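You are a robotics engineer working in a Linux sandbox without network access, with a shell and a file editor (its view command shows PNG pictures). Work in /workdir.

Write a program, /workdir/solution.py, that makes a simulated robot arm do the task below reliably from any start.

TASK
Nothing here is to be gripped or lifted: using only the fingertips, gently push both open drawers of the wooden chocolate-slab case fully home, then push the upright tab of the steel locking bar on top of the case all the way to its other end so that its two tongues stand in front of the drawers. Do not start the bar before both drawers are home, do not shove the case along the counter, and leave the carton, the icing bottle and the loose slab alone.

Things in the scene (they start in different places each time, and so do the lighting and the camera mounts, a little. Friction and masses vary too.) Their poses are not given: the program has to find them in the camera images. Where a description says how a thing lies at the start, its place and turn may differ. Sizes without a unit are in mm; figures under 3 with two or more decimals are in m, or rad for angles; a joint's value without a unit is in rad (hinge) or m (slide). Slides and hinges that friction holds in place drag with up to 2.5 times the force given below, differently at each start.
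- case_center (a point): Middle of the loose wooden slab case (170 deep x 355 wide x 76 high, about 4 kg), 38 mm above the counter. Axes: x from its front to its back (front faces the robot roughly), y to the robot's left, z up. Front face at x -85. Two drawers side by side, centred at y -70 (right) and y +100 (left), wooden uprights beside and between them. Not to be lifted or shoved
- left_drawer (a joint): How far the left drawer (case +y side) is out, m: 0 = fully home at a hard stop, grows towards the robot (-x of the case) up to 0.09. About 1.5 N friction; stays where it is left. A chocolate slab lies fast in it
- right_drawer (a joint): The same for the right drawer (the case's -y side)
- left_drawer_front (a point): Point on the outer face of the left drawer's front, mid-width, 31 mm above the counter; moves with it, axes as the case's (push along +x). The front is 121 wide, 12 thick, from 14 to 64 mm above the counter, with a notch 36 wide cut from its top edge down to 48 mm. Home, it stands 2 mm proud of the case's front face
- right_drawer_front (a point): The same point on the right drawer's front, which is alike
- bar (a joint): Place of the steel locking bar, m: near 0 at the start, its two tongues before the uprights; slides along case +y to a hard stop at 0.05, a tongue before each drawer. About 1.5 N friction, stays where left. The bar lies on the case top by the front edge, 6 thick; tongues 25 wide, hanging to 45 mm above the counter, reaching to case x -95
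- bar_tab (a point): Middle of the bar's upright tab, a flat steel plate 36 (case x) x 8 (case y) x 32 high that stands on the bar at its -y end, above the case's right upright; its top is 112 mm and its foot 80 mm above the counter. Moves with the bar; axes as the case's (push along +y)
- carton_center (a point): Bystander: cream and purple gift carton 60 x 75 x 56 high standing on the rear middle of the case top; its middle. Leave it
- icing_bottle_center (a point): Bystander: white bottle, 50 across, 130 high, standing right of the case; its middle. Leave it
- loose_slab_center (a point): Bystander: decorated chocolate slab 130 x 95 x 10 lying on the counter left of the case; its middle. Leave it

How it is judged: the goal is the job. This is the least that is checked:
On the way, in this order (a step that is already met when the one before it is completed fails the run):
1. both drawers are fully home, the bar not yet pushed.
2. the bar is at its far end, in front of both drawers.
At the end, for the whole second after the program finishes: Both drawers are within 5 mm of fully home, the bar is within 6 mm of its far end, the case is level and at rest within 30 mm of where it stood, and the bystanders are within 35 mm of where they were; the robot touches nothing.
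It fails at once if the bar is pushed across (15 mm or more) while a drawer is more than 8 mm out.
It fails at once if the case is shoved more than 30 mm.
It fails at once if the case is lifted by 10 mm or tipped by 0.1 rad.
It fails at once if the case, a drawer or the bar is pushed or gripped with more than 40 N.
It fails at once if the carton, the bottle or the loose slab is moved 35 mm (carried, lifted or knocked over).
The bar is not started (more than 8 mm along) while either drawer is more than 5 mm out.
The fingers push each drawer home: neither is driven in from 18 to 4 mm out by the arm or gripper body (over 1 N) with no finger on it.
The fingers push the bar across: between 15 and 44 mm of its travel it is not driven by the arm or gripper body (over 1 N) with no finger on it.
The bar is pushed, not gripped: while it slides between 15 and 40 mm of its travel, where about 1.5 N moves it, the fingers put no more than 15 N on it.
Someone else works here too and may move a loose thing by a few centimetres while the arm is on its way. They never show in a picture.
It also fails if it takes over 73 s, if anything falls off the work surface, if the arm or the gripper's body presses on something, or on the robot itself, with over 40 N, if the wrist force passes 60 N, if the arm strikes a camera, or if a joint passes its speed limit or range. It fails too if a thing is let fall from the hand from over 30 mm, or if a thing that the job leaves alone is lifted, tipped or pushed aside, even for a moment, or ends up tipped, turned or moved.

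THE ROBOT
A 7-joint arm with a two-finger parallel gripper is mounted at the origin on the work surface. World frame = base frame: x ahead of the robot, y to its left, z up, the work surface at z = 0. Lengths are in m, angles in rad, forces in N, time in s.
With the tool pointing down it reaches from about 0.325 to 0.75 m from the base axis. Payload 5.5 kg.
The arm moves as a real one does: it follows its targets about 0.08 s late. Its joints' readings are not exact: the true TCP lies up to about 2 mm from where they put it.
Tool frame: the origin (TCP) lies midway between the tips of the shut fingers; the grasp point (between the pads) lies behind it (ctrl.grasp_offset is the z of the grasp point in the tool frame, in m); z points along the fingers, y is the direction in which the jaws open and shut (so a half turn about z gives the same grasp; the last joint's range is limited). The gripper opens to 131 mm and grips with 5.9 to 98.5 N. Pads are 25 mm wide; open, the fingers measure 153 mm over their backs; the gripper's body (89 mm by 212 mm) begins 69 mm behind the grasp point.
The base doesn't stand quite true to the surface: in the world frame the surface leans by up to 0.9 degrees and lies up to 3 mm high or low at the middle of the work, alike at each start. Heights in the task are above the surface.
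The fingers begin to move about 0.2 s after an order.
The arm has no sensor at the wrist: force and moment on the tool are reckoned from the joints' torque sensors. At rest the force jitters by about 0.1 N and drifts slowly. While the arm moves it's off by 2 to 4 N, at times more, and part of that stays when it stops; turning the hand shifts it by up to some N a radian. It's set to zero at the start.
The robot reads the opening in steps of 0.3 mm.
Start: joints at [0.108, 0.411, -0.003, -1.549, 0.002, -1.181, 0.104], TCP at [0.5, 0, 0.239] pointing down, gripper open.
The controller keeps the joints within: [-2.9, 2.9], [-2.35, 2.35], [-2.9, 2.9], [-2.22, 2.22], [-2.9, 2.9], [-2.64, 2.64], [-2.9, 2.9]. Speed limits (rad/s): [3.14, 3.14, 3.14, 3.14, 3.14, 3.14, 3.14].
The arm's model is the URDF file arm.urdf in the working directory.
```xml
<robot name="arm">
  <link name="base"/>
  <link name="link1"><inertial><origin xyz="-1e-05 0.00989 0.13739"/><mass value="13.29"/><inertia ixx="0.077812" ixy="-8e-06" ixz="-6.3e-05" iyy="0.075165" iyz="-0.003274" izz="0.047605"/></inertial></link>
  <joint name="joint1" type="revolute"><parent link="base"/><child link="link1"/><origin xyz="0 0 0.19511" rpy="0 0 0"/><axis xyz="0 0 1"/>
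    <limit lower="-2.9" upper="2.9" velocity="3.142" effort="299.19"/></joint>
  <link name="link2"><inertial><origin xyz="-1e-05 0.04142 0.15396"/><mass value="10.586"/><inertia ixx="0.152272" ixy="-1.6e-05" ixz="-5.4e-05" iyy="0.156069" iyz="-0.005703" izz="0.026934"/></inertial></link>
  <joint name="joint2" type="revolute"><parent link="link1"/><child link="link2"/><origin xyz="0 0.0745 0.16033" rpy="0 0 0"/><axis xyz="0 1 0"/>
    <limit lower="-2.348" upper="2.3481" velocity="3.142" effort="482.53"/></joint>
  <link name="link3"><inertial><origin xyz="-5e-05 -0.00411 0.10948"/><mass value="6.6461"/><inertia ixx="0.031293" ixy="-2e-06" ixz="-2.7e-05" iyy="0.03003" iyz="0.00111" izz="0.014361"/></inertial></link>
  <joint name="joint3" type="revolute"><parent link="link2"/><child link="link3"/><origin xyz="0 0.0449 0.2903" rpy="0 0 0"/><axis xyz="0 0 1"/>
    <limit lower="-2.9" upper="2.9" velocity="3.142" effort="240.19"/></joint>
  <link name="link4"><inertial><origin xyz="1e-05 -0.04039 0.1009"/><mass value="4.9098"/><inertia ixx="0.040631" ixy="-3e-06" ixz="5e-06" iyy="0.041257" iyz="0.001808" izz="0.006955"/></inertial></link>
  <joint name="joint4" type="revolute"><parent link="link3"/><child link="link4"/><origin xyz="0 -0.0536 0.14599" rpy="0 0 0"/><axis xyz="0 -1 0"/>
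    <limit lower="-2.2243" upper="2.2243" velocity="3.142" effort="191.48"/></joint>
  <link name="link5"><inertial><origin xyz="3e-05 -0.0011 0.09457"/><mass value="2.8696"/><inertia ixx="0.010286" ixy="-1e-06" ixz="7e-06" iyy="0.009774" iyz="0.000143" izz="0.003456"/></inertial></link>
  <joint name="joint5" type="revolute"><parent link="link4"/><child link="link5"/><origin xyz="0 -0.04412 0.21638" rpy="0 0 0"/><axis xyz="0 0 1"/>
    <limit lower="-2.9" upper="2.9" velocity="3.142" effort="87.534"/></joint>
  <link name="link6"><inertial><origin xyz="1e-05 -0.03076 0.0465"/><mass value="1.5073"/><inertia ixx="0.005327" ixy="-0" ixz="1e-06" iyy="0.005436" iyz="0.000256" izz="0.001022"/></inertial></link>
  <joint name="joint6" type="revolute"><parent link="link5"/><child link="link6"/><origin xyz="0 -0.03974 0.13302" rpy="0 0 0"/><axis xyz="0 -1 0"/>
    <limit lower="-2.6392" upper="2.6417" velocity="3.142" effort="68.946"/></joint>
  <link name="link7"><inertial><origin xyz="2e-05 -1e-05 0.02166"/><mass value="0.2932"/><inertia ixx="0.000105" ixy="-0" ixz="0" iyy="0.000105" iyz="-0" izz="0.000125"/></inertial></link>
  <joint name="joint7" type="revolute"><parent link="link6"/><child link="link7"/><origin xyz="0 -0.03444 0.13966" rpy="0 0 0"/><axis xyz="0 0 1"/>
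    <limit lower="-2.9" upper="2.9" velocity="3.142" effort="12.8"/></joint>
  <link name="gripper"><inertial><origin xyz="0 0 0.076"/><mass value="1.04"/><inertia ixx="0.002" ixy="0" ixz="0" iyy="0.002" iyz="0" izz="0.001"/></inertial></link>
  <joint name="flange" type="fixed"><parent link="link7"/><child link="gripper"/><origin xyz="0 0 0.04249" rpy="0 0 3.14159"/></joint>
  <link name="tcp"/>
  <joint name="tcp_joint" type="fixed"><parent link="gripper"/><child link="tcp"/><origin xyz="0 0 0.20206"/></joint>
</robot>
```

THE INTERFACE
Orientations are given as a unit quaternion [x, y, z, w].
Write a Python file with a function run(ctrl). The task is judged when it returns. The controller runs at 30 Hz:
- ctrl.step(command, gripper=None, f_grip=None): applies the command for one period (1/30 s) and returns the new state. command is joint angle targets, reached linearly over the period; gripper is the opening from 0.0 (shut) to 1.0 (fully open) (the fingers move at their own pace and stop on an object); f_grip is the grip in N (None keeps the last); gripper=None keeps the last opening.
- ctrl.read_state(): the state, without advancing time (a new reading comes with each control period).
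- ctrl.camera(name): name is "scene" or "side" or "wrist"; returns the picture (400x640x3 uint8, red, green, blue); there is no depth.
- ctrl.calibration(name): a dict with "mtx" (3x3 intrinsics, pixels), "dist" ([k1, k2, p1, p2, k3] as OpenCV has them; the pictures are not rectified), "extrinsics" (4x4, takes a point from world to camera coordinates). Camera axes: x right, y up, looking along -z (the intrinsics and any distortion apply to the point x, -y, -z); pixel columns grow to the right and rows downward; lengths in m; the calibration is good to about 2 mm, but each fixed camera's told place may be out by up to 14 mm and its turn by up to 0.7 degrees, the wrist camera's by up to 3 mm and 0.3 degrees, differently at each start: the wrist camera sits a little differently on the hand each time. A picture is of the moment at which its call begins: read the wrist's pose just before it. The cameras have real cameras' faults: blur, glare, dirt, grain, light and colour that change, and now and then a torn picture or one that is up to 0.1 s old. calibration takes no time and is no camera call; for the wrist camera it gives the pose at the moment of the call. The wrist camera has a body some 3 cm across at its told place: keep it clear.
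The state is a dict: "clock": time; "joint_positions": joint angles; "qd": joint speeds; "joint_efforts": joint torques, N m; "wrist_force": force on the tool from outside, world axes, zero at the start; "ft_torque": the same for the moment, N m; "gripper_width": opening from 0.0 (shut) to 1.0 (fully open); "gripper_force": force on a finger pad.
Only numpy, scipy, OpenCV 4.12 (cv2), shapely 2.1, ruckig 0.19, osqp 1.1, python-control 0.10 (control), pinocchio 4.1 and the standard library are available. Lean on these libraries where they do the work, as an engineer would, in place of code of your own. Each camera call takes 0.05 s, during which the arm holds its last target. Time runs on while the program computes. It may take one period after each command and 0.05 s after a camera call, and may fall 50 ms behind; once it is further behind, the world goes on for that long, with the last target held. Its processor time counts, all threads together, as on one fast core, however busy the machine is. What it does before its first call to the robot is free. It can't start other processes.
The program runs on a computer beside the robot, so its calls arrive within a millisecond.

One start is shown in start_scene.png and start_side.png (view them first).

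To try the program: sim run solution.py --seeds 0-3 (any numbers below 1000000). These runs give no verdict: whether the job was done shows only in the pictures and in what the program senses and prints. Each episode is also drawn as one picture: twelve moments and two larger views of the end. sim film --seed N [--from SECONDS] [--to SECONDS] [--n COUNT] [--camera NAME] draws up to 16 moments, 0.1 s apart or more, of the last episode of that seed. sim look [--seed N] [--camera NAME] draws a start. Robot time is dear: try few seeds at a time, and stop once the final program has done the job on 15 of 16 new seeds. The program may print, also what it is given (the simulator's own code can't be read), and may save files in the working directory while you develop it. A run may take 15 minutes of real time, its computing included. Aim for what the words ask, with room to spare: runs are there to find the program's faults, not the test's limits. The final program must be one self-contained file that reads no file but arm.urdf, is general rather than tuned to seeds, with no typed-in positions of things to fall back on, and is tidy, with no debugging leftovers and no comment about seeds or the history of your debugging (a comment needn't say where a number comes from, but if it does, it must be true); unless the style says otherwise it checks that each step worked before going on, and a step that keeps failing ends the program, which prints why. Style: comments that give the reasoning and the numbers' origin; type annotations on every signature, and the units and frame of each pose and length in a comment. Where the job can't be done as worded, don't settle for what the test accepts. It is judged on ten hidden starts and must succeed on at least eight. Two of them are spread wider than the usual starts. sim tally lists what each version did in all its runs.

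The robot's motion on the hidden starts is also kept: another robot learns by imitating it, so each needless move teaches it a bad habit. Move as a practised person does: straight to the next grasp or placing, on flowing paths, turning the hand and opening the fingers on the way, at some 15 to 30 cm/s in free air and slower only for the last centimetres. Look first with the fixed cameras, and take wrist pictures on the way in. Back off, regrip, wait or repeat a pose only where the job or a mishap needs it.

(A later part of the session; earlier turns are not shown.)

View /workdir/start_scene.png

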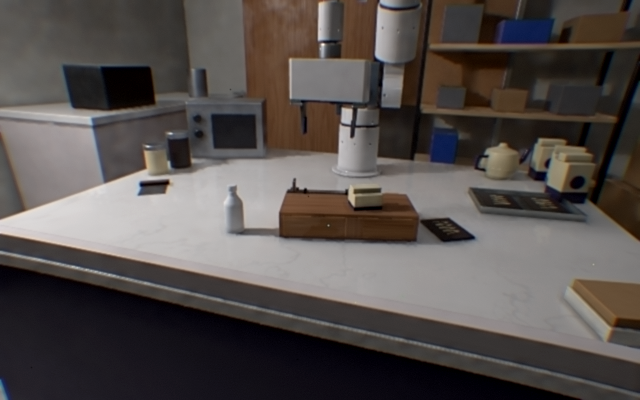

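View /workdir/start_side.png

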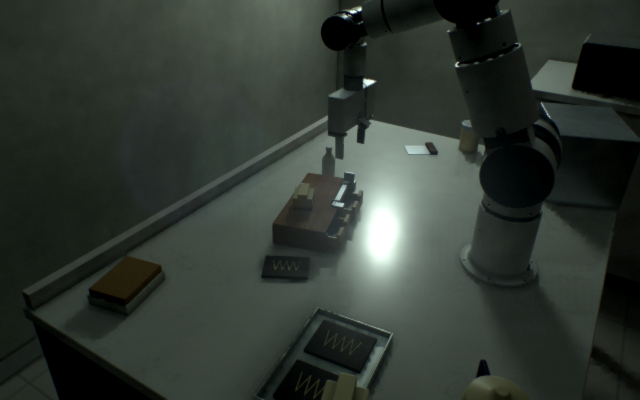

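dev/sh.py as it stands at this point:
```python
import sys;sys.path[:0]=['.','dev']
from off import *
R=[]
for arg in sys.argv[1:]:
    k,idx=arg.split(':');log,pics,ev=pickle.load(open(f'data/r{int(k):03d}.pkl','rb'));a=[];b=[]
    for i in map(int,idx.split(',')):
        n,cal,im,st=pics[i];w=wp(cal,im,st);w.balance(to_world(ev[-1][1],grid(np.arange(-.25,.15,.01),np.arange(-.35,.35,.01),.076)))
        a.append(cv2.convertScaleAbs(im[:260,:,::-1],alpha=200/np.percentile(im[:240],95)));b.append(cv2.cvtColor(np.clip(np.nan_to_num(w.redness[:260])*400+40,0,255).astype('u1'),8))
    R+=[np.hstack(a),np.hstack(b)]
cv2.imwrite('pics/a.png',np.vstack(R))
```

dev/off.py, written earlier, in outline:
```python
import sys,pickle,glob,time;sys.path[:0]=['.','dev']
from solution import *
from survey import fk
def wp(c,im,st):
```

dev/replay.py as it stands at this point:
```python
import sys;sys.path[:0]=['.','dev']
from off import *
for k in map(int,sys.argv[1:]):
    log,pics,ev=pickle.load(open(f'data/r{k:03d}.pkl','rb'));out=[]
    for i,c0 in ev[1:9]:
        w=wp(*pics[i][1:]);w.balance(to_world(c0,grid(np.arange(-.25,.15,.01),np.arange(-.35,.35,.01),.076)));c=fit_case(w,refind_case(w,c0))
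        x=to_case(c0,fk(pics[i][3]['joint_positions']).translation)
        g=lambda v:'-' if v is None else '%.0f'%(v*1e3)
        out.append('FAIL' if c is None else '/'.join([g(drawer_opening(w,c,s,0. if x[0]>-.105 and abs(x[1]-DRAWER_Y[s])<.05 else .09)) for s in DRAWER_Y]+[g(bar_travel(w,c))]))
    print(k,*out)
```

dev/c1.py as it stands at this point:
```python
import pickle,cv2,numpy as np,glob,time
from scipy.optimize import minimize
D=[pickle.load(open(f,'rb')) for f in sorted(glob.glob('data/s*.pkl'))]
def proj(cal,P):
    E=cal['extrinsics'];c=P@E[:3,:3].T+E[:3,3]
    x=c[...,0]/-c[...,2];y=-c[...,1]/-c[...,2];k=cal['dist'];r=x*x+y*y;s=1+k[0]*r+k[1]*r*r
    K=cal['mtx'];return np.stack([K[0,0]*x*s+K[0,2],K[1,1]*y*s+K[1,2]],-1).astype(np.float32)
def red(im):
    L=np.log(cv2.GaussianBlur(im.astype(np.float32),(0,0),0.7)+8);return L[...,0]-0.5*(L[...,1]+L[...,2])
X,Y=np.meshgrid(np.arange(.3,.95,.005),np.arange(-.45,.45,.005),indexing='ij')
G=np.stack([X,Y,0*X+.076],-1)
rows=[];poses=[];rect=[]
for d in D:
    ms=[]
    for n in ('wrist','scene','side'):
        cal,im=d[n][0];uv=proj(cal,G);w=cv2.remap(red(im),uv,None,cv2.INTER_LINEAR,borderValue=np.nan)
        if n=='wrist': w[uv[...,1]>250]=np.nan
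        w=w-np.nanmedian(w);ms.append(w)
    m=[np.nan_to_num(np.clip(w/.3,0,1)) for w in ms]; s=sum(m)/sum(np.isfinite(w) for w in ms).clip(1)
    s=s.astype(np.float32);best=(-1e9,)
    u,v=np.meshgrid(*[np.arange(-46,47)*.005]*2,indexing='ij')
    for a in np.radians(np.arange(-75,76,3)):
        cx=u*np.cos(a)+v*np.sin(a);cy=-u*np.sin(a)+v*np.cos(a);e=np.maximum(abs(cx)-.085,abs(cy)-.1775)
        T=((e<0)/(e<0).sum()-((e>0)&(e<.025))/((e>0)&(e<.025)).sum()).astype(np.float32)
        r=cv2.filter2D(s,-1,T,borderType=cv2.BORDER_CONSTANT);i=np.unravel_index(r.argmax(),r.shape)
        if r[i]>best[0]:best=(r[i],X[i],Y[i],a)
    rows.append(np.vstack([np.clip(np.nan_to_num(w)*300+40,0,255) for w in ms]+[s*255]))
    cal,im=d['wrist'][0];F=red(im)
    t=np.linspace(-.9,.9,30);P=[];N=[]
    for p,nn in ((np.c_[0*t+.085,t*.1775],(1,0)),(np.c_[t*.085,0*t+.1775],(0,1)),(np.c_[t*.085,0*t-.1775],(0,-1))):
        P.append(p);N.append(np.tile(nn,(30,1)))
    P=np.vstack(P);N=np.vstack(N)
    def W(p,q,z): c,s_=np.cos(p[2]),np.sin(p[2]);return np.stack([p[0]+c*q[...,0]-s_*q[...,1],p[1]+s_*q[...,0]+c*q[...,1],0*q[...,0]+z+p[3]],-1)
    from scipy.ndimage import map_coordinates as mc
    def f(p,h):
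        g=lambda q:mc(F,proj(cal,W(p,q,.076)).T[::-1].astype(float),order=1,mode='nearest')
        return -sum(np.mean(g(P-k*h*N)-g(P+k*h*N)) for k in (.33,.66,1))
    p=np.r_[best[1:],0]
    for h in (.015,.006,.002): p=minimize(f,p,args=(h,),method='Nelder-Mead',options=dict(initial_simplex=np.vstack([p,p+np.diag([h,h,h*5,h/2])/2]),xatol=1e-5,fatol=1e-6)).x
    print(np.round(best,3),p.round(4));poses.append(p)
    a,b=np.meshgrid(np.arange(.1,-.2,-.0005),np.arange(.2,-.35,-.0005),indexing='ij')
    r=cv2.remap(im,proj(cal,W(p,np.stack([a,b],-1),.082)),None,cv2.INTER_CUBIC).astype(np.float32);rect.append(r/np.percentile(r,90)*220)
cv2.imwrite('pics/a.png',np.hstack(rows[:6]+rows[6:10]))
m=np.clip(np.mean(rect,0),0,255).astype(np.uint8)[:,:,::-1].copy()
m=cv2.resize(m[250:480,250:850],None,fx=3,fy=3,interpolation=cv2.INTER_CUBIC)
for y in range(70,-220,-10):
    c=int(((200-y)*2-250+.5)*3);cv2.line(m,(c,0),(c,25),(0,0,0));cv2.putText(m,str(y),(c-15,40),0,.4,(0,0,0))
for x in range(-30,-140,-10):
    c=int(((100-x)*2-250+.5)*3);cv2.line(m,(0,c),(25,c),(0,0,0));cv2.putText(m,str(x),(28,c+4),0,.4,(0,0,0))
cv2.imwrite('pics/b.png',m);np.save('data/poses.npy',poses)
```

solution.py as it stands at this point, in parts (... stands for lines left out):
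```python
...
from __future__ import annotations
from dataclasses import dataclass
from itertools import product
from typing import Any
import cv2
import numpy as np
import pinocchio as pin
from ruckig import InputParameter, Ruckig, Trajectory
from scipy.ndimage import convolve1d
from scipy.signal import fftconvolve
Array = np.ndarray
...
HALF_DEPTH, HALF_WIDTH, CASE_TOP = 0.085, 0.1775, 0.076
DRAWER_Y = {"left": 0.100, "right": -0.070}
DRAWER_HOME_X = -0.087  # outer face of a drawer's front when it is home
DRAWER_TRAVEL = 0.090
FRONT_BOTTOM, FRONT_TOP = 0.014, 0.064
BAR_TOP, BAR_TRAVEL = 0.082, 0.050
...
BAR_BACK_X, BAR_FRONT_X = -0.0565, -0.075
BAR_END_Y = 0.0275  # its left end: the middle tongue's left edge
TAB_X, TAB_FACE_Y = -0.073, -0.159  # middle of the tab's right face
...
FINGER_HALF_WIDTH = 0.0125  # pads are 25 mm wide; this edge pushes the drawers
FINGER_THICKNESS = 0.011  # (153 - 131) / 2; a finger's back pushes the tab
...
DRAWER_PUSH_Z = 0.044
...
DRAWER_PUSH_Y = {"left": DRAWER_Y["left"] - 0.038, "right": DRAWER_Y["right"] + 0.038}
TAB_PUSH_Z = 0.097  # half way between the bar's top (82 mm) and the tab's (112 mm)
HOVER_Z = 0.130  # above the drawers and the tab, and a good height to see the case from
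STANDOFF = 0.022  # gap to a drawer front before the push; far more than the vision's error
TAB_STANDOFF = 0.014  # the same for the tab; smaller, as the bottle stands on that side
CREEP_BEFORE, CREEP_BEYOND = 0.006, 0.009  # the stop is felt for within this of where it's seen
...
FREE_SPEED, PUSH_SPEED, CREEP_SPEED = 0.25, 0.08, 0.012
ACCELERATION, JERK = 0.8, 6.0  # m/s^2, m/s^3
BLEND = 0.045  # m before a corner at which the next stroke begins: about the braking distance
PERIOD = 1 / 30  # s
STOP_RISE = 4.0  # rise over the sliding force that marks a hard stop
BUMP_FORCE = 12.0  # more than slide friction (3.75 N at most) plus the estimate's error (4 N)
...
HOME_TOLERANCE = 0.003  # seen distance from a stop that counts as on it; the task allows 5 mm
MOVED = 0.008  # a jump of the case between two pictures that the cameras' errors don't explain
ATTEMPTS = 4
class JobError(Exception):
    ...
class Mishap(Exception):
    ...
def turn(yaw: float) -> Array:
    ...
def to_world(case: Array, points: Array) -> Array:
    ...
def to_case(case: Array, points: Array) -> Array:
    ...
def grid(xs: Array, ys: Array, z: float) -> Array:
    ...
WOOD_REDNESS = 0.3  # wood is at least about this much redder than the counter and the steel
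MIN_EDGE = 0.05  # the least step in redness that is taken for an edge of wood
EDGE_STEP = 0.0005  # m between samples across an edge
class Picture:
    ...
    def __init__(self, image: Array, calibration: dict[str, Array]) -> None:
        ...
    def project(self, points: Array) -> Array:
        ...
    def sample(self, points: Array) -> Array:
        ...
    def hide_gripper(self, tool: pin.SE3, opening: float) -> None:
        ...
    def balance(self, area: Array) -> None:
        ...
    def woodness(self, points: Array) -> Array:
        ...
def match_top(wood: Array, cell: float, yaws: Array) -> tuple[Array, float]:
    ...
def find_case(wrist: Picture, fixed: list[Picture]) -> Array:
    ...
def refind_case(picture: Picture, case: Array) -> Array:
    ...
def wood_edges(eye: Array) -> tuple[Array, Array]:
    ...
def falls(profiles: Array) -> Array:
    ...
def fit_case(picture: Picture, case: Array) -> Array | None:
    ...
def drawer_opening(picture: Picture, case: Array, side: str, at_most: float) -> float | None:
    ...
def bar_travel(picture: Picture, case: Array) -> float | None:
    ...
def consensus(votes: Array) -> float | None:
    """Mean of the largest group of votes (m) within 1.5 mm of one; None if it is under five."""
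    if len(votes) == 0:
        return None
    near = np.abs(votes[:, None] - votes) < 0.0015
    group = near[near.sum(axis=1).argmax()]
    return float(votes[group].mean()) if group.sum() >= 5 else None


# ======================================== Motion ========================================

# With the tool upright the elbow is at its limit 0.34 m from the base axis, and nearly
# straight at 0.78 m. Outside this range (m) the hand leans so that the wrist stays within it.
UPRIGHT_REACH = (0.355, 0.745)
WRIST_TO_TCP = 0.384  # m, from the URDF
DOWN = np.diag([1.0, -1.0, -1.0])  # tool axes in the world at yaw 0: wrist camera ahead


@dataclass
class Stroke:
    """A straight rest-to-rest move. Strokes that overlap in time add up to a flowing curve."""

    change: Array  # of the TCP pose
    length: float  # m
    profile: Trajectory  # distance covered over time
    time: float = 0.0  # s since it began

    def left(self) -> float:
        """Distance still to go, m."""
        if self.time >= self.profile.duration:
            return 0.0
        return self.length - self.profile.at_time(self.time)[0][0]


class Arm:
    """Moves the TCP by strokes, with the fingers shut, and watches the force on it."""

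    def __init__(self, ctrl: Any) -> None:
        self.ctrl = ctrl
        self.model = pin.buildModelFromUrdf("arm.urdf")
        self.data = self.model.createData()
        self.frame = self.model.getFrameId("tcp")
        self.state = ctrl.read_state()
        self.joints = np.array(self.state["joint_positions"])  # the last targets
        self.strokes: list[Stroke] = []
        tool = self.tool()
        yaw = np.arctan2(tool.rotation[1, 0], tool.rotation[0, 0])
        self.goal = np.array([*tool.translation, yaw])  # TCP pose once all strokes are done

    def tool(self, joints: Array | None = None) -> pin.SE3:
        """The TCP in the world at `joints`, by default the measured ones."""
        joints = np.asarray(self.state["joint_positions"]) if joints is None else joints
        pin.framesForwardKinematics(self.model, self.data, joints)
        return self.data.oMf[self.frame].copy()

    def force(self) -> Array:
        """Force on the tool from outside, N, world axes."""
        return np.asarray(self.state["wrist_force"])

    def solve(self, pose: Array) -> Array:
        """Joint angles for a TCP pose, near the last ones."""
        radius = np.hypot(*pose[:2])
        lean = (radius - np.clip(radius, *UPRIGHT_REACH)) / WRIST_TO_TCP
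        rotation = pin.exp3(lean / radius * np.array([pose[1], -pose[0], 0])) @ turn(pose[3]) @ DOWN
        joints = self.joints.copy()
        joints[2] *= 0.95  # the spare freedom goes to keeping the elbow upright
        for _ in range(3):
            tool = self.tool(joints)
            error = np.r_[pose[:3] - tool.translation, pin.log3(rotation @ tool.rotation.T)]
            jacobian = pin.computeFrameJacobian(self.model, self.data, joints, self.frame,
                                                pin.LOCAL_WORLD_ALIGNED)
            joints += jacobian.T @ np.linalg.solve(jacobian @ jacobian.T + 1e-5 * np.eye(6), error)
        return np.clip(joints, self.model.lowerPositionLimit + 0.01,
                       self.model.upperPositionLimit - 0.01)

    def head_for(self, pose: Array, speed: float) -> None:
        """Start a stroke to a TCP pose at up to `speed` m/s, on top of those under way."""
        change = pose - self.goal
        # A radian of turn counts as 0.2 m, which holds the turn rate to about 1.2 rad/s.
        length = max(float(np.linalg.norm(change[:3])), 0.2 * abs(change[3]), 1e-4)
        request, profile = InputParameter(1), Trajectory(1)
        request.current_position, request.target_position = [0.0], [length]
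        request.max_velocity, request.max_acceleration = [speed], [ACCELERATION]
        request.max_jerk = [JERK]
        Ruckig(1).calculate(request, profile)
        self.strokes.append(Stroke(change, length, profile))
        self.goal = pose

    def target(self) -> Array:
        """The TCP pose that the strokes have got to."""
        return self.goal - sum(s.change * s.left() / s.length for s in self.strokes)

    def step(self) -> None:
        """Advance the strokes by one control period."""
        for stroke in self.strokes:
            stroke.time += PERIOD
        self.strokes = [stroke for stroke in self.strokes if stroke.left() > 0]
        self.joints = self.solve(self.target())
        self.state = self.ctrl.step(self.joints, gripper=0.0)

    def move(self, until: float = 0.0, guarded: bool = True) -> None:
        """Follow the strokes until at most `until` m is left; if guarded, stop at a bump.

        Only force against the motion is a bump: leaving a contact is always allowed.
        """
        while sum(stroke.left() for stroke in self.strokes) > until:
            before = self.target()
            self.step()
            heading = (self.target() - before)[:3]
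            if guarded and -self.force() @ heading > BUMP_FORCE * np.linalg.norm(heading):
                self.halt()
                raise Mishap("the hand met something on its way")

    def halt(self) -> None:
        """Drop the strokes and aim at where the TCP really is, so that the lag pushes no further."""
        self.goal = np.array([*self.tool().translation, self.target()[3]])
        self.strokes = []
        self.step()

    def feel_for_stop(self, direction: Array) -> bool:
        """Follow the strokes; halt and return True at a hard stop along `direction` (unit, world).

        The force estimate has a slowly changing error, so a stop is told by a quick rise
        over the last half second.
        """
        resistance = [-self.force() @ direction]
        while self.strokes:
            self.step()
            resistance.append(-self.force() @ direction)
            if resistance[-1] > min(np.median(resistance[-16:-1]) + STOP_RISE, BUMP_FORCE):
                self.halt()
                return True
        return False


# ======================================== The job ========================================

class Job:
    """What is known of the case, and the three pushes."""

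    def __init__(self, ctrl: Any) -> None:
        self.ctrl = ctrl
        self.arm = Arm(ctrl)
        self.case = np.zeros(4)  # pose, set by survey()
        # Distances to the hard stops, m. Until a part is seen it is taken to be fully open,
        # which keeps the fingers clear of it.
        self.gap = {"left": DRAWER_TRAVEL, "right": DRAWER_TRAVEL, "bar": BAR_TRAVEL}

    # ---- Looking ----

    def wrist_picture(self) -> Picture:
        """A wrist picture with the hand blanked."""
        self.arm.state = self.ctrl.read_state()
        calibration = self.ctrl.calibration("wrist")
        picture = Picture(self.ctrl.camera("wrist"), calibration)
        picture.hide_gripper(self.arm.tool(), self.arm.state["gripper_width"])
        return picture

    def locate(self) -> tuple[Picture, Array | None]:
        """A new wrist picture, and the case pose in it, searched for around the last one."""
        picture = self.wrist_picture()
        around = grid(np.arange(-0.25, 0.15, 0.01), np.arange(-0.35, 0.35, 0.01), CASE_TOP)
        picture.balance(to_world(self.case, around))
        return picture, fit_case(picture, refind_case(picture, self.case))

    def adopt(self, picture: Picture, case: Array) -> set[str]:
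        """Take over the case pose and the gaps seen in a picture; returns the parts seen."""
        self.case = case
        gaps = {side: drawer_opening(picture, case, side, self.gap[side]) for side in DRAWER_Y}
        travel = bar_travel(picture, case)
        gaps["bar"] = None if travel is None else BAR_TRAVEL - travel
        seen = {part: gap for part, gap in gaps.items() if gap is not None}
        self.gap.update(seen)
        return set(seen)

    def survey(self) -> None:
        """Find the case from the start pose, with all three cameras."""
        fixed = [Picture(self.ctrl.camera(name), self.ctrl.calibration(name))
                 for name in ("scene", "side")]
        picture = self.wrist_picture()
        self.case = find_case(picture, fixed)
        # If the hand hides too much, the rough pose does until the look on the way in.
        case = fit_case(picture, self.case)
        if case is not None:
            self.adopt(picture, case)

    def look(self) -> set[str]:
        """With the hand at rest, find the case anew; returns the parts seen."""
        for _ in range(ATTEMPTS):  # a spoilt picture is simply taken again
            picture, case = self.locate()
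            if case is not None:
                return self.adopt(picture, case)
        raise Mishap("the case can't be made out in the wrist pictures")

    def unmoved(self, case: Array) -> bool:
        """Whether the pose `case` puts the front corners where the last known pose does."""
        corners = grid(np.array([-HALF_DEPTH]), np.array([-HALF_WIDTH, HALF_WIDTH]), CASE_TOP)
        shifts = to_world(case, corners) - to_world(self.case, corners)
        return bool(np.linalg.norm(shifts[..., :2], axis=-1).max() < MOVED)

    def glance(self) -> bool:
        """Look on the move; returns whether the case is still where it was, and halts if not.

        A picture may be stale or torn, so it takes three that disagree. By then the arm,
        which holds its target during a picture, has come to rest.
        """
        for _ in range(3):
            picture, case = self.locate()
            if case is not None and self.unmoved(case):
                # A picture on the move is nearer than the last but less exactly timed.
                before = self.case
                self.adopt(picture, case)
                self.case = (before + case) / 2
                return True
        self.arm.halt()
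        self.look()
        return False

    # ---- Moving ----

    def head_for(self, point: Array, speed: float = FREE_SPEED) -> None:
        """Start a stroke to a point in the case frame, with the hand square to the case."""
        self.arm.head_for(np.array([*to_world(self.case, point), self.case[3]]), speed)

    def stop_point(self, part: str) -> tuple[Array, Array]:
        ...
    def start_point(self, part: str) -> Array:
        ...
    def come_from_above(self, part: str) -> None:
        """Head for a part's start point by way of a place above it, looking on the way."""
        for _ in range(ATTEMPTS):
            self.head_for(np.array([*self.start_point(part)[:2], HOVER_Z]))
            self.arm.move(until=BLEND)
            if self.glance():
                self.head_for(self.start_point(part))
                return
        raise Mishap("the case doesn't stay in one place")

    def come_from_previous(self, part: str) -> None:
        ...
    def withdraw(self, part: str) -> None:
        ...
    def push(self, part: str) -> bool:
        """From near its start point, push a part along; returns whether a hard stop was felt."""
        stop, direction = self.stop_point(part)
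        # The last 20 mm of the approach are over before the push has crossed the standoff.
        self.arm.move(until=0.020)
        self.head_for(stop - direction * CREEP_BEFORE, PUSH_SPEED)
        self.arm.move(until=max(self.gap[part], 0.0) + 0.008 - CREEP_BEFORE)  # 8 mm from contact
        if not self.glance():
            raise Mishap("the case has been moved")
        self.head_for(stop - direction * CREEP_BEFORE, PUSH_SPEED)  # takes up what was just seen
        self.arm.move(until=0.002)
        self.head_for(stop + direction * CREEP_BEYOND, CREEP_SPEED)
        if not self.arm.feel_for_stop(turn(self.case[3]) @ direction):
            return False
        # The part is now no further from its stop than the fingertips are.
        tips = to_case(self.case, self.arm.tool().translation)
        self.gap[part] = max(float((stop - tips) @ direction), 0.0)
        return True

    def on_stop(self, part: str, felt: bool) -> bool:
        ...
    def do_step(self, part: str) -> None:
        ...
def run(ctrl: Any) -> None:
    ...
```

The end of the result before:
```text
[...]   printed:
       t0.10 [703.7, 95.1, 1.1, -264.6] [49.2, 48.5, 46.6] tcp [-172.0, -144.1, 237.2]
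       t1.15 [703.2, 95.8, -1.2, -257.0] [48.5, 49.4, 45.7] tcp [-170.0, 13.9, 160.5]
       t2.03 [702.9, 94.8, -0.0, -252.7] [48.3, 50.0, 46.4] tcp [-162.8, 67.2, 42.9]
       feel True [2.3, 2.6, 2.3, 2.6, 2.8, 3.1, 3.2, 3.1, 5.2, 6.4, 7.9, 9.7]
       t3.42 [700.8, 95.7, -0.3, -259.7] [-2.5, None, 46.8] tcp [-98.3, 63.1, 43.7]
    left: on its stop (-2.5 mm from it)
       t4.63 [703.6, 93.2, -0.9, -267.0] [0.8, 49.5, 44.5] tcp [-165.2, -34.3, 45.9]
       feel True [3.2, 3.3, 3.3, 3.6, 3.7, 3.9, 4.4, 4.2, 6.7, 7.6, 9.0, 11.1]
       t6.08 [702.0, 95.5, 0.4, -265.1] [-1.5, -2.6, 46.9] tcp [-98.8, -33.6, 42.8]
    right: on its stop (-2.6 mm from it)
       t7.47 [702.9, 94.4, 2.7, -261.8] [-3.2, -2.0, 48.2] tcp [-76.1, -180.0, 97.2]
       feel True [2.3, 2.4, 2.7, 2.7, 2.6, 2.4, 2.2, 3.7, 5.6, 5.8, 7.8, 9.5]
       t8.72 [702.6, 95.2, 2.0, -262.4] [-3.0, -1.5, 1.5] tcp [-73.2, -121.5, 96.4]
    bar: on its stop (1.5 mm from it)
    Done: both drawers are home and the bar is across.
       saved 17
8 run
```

```bash
cd /workdir; python3 dev/sh.py 13:6,7,12 10:4,7,8; cat > dev/by.py <<'E'
import sys;sys.path[:0]=['.','dev']
from off import *
T=[]
for k in map(int,sys.argv[1:]):
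    log,pics,ev=pickle.load(open(f'data/r{k:03d}.pkl','rb'));c=ev[0][1];a=[]
    for i in (2,3,len(pics)-1):
        w=wp(*pics[i][1:]);P=to_world(c,grid(np.arange(.16,-.14,-.002),np.arange(.38,-.38,-.002),0.0));im=pics[i][2]
        P[...,2]+=.076*(abs(to_case(c,P)[...,1])<.1775)
        r=cv2.remap(im[:,:,::-1],w.project(P),None,1);r=cv2.convertScaleAbs(r,alpha=200/np.percentile(im[:240],90));r[::25,:,1]=90;r[:,15::25,1]=90;a.append(r)
    T.append(np.vstack(a));cv2.putText(T[-1],str(k),(5,20),0,.7,(0,0,255),2)
while len(T)%5:T.append(T[0]*0)
cv2.imwrite('pics/b.png',np.vstack([np.hstack(T[i:i+5]) for i in range(0,len(T),5)]))
E
python3 dev/by.py $(seq 2 16)
```

View /workdir/pics/a.png

View /workdir/pics/b.png

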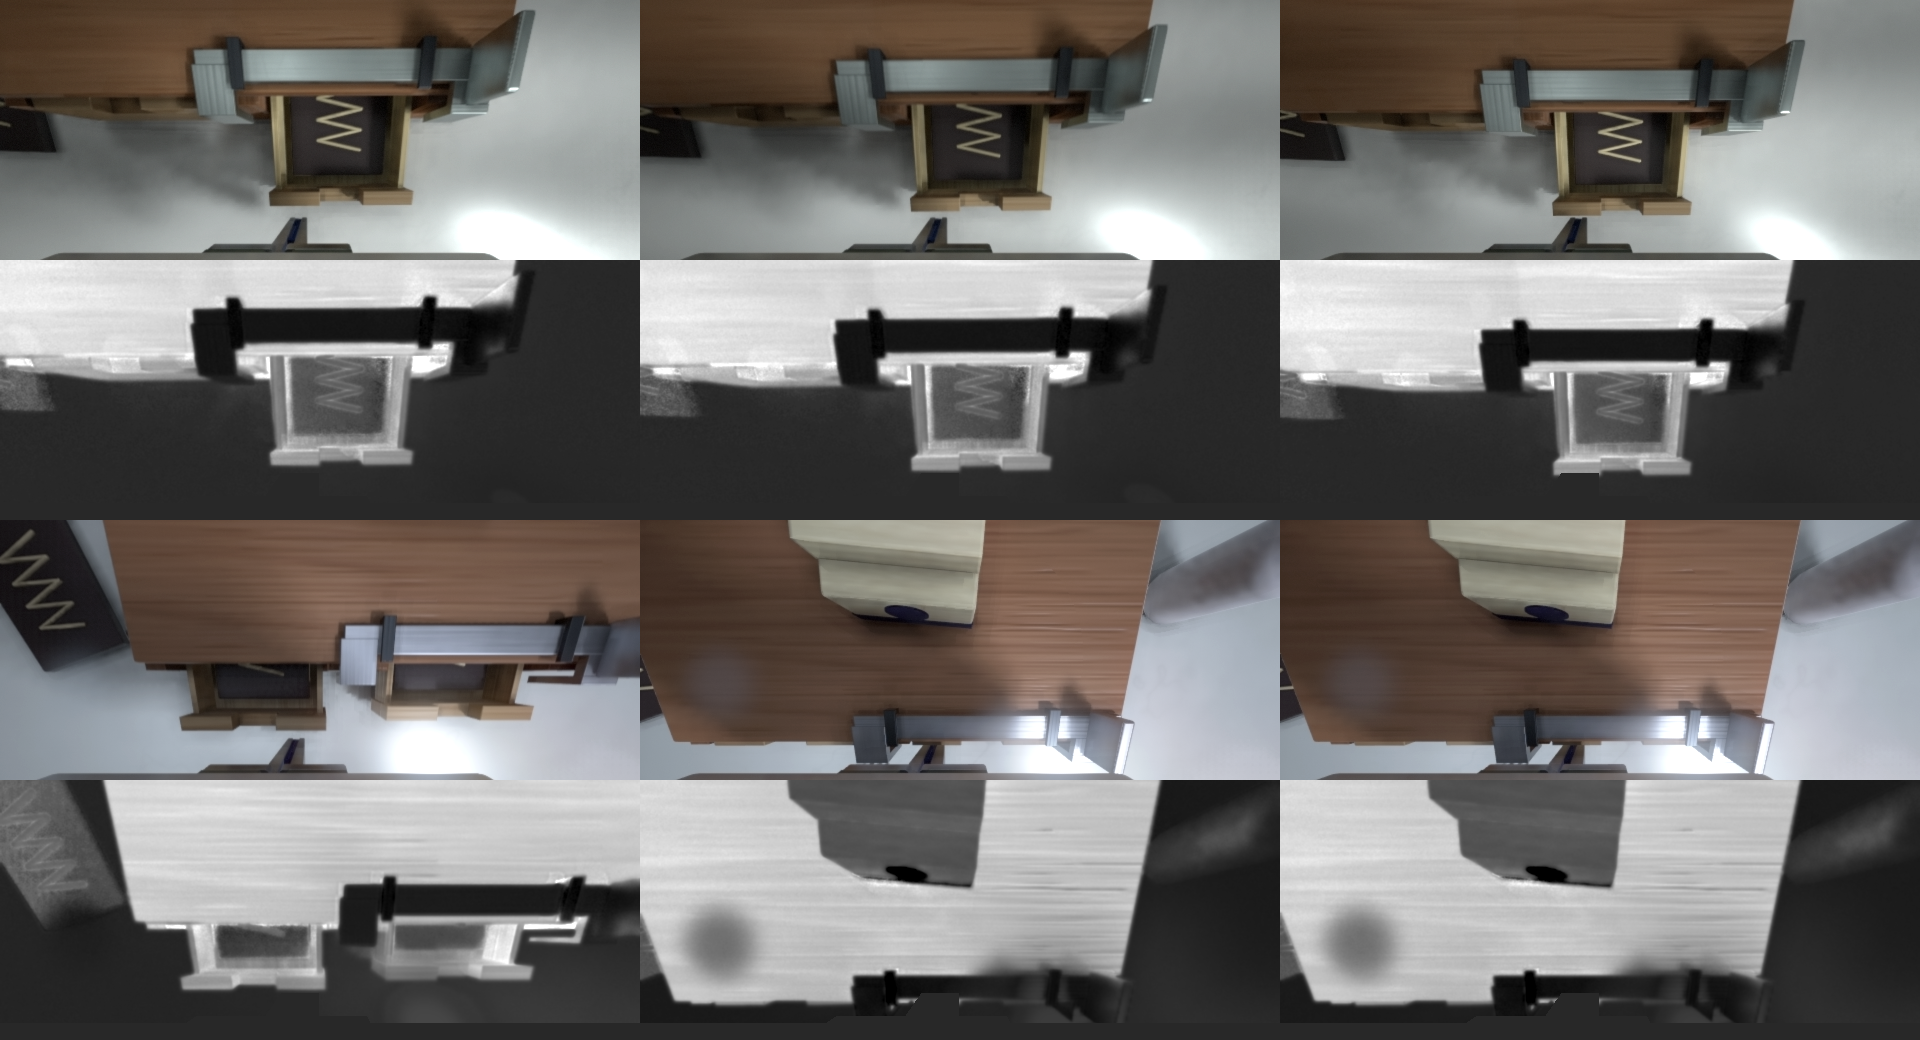

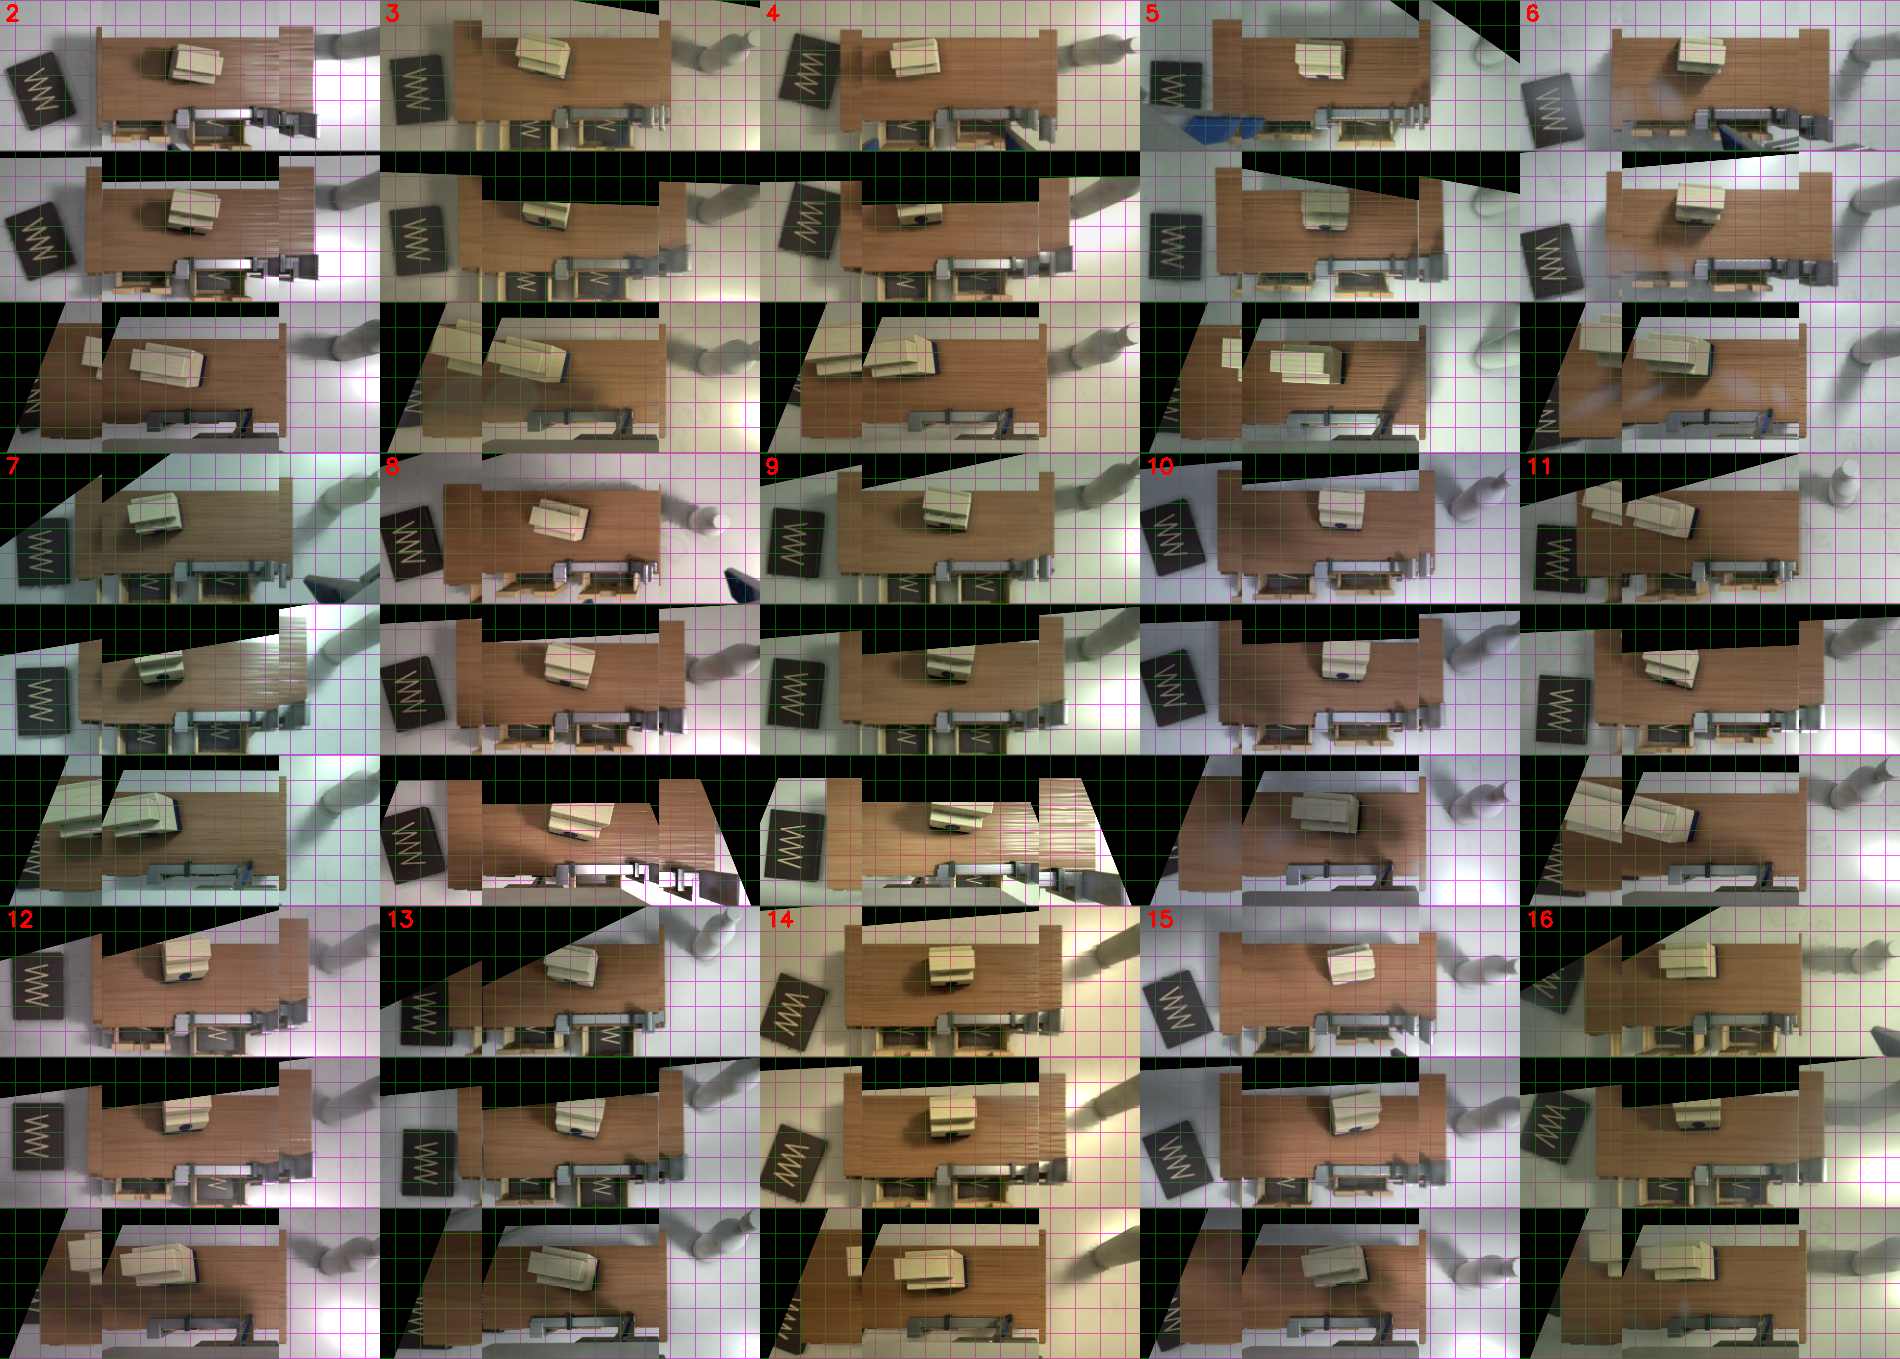

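```bash
cd /workdir; python3 - <<'E'
s=open('solution.py').read()
def R(a,b):
    global s
    assert a in s,a
    s=s.replace(a,b)
R('''    def adopt(self, picture: Picture, case: Array) -> set[str]:
        """Take over the case pose and the gaps seen in a picture; returns the parts seen."""
        self.case = case
''','''    def read_gaps(self, picture: Picture, case: Array) -> set[str]:
        """Note the gaps in a picture that has the case at pose `case`; returns the parts seen."""
''')
R('''        if case is not None:
            self.adopt(picture, case)
''','''        if case is not None:
            self.case = case
            self.read_gaps(picture, case)
''')
R('''                return self.adopt(picture, case)
''','''                self.case = case
                return self.read_gaps(picture, case)
''')
a=s.index('    def glance');b=s.index('    # ---- Moving')
s=s[:a]+'''    def glance(self) -> Array | None:
        """Look on the move; returns the case pose seen, or None if the case has been moved.

        A picture may be stale or torn, so it takes three that disagree. By then the arm, which
        holds its target during a picture, is at rest; it stays so, and the case is found anew.
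        """
        for _ in range(3):
            picture, case = self.locate()
            if case is not None and self.unmoved(case):
                self.read_gaps(picture, case)
                return case
        self.arm.halt()
        self.look()
        return None

'''+s[b:]
R('''            if self.glance():
''','''            seen = self.glance()
            if seen is not None:
                # This picture is nearer than the one before it, but less exactly timed.
                self.case = (self.case + seen) / 2
''')
R('''        self.arm.move(until=max(self.gap[part], 0.0) + 0.008 - CREEP_BEFORE)  # 8 mm from contact
        if not self.glance():
            raise Mishap("the case has been moved")
        self.head_for(stop - direction * CREEP_BEFORE, PUSH_SPEED)  # takes up what was just seen
''','''        # Check on the case just short of contact, but at most 55 mm from the stop: from
        # further back the wrist camera sees too little of it.
        self.arm.move(until=np.clip(self.gap[part] + 0.008, 0.008, 0.055) - CREEP_BEFORE)
        if self.glance() is None:
            raise Mishap("the case has been moved")
''')
open('solution.py','w').write(s)
m=open('dev/mk.py').read().replace('Job.adopt','Job.read_gaps');open('dev/mk.py','w').write(m)
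E
cat > dev/stress.py <<'E'
import sys;sys.path[:0]=['.','dev']
from off import *
import solution as S
err={}
for k in range(2,18):
    log,pics,ev=pickle.load(open(f'data/r{k:03d}.pkl','rb'));c=ev[0][1]
    for name,keep in(('none',None),('back',lambda u:u[...,0]>0),('front',lambda u:u[...,0]<-.04),('left',lambda u:u[...,1]>0)):
        w=wp(*pics[2][1:]);fx=[Picture(p[2],p[1]) for p in pics[:2]];o=w.woodness
        w.woodness=lambda P:np.where(keep(to_case(c,P)) if keep else False,o(P),np.nan)
        e=find_case(w,fx)-c;err.setdefault(name,[]).append([np.hypot(*e[:2])*1e3,abs(np.degrees(e[3]))])
for n,v in err.items():print(n,np.round(v).astype(int).T.tolist())
# refind from wrong beliefs, on every logged picture
rng=np.random.default_rng(0);res={}
for k in range(2,18):
    log,pics,ev=pickle.load(open(f'data/r{k:03d}.pkl','rb'))
    for j,(i,c) in enumerate(ev[1:8]):
      for _ in range(4):
        a=rng.uniform(0,7);g=c+np.r_[rng.uniform(.02,.05)*np.array([np.cos(a),np.sin(a)]),0,rng.uniform(-.2,.2)]
        w=wp(*pics[i][1:]);w.balance(to_world(g,grid(np.arange(-.25,.15,.01),np.arange(-.35,.35,.01),.076)));r=fit_case(w,refind_case(w,g))
        res.setdefault(j,[]).append('none' if r is None else 'ok' if np.hypot(*(r-c)[:2])<.004 else 'BAD')
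for j,v in res.items():print(j,{x:v.count(x) for x in set(v)})
# kinematics at extreme places
class C:
    q=np.array([0.108, 0.411, -0.003, -1.549, 0.002, -1.181, 0.104])
    def read_state(s):return dict(joint_positions=s.q,wrist_force=np.zeros(3))
    def step(s,q,gripper):s.v=max(s.v,abs(q-s.q).max()*30);s.q=q;s.Q.append(q);s.e=max(s.e,np.linalg.norm(fk(q).translation-J.arm.target()[:3]));return s.read_state()
for x,y,a in[(.48,0,0),(.5,.2,.8),(.5,-.2,-.8),(.5,.2,-.8),(.5,-.2,.8),(.78,0,0),(.75,.2,.8),(.75,-.2,.8),(.75,.25,-.8),(.75,-.25,-.8)]:
    c=C();c.v=c.e=0;c.Q=[];J=Job(c);J.case=np.array([x,y,0,a]);J.glance=lambda:J.case
    J.come_from_above('left');J.push('left')
    for p in('right','bar'):J.come_from_previous(p);J.push(p)
    Q=np.array(c.Q);print(x,y,a,'v %.2f err %.1fmm'%(c.v,c.e*1e3),Q.min(0).round(2),Q.max(0).round(2))
E
python3 dev/stress.py
```

```text
none [[22, 21, 22, 9, 10, 24, 6, 20, 8, 11, 37, 31, 13, 45, 38, 26], [1, 2, 1, 1, 0, 0, 1, 0, 5, 0, 3, 2, 5, 7, 1, 1]]
back [[5, 3, 5, 3, 5, 2, 3, 2, 3, 1, 10, 9, 3, 1, 2, 6], [1, 2, 1, 1, 0, 0, 1, 0, 1, 0, 5, 2, 1, 1, 1, 5]]
front [[12, 7, 7, 4, 0, 15, 7, 4, 4, 6, 18, 25, 3, 15, 25, 5], [1, 2, 3, 1, 0, 0, 1, 0, 1, 0, 1, 2, 1, 1, 1, 1]]
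left [[12, 14, 7, 3, 5, 2, 2, 2, 3, 7, 20, 21, 11, 1, 10, 21], [5, 6, 5, 3, 4, 0, 3, 0, 1, 4, 3, 2, 5, 1, 5, 3]]
0 {'ok': 64}
1 {'BAD': 2, 'ok': 62}
2 {'ok': 64}
3 {'ok': 64}
4 {'ok': 64}
5 {'ok': 64}
6 {'ok': 64}
0.48 0 0 v 0.78 err 3.2mm [-0.34  0.23 -0.07 -2.21 -0.02 -1.18 -0.33] [ 0.39  0.53  0.03 -1.55  0.05 -0.45  0.34]
0.5 0.2 0.8 v 0.78 err 12.0mm [ 0.03  0.23 -0.02 -2.21 -0.07 -1.18 -0.68] [ 0.53  0.7   0.09 -1.49  0.02 -0.45  0.1 ]
0.5 -0.2 -0.8 v 1.11 err 0.0mm [-0.58  0.39 -0.19 -2.19 -0.01 -1.18  0.1 ] [ 0.26  0.66  0.01 -1.55  0.13 -0.46  0.8 ]
0.5 0.2 -0.8 v 0.97 err 0.0mm [ 0.11  0.37 -0.09 -2.15 -0.   -1.18  0.1 ] [ 0.94  0.79  0.   -1.5   0.07 -0.61  1.67]
0.5 -0.2 0.8 v 1.08 err 0.0mm [-0.72  0.35 -0.04 -1.97 -0.12 -1.21 -1.47] [ 0.11  0.94  0.14 -1.    0.02 -0.58  0.1 ]
0.78 0 0 v 0.98 err 0.0mm [-0.22  0.41 -0.07 -1.55 -0.09 -1.34 -0.17] [ 0.2   1.06  0.1  -0.75  0.07 -0.84  0.22]
0.75 0.2 0.8 v 1.25 err 0.0mm [ 0.04  0.41 -0.02 -1.59 -0.11 -1.38 -0.72] [ 0.32  1.14  0.16 -0.59  0.02 -0.82  0.1 ]
0.75 -0.2 0.8 v 1.02 err 0.0mm [-0.5   0.41 -0.   -1.55 -0.12 -1.3  -1.22] [ 0.11  1.2   0.16 -0.58  0.   -0.93  0.1 ]
0.75 0.25 -0.8 v 1.47 err 0.0mm [ 0.11  0.41 -0.14 -1.55 -0.15 -1.5   0.1 ] [ 0.68  1.19  0.17 -0.57  0.12 -0.98  1.5 ]
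0.75 -0.25 -0.8 v 1.12 err 0.0mm [-0.43  0.41 -0.12 -1.55 -0.08 -1.31  0.1 ] [ 0.11  1.17  0.08 -0.66  0.11 -0.9   0.78]
```

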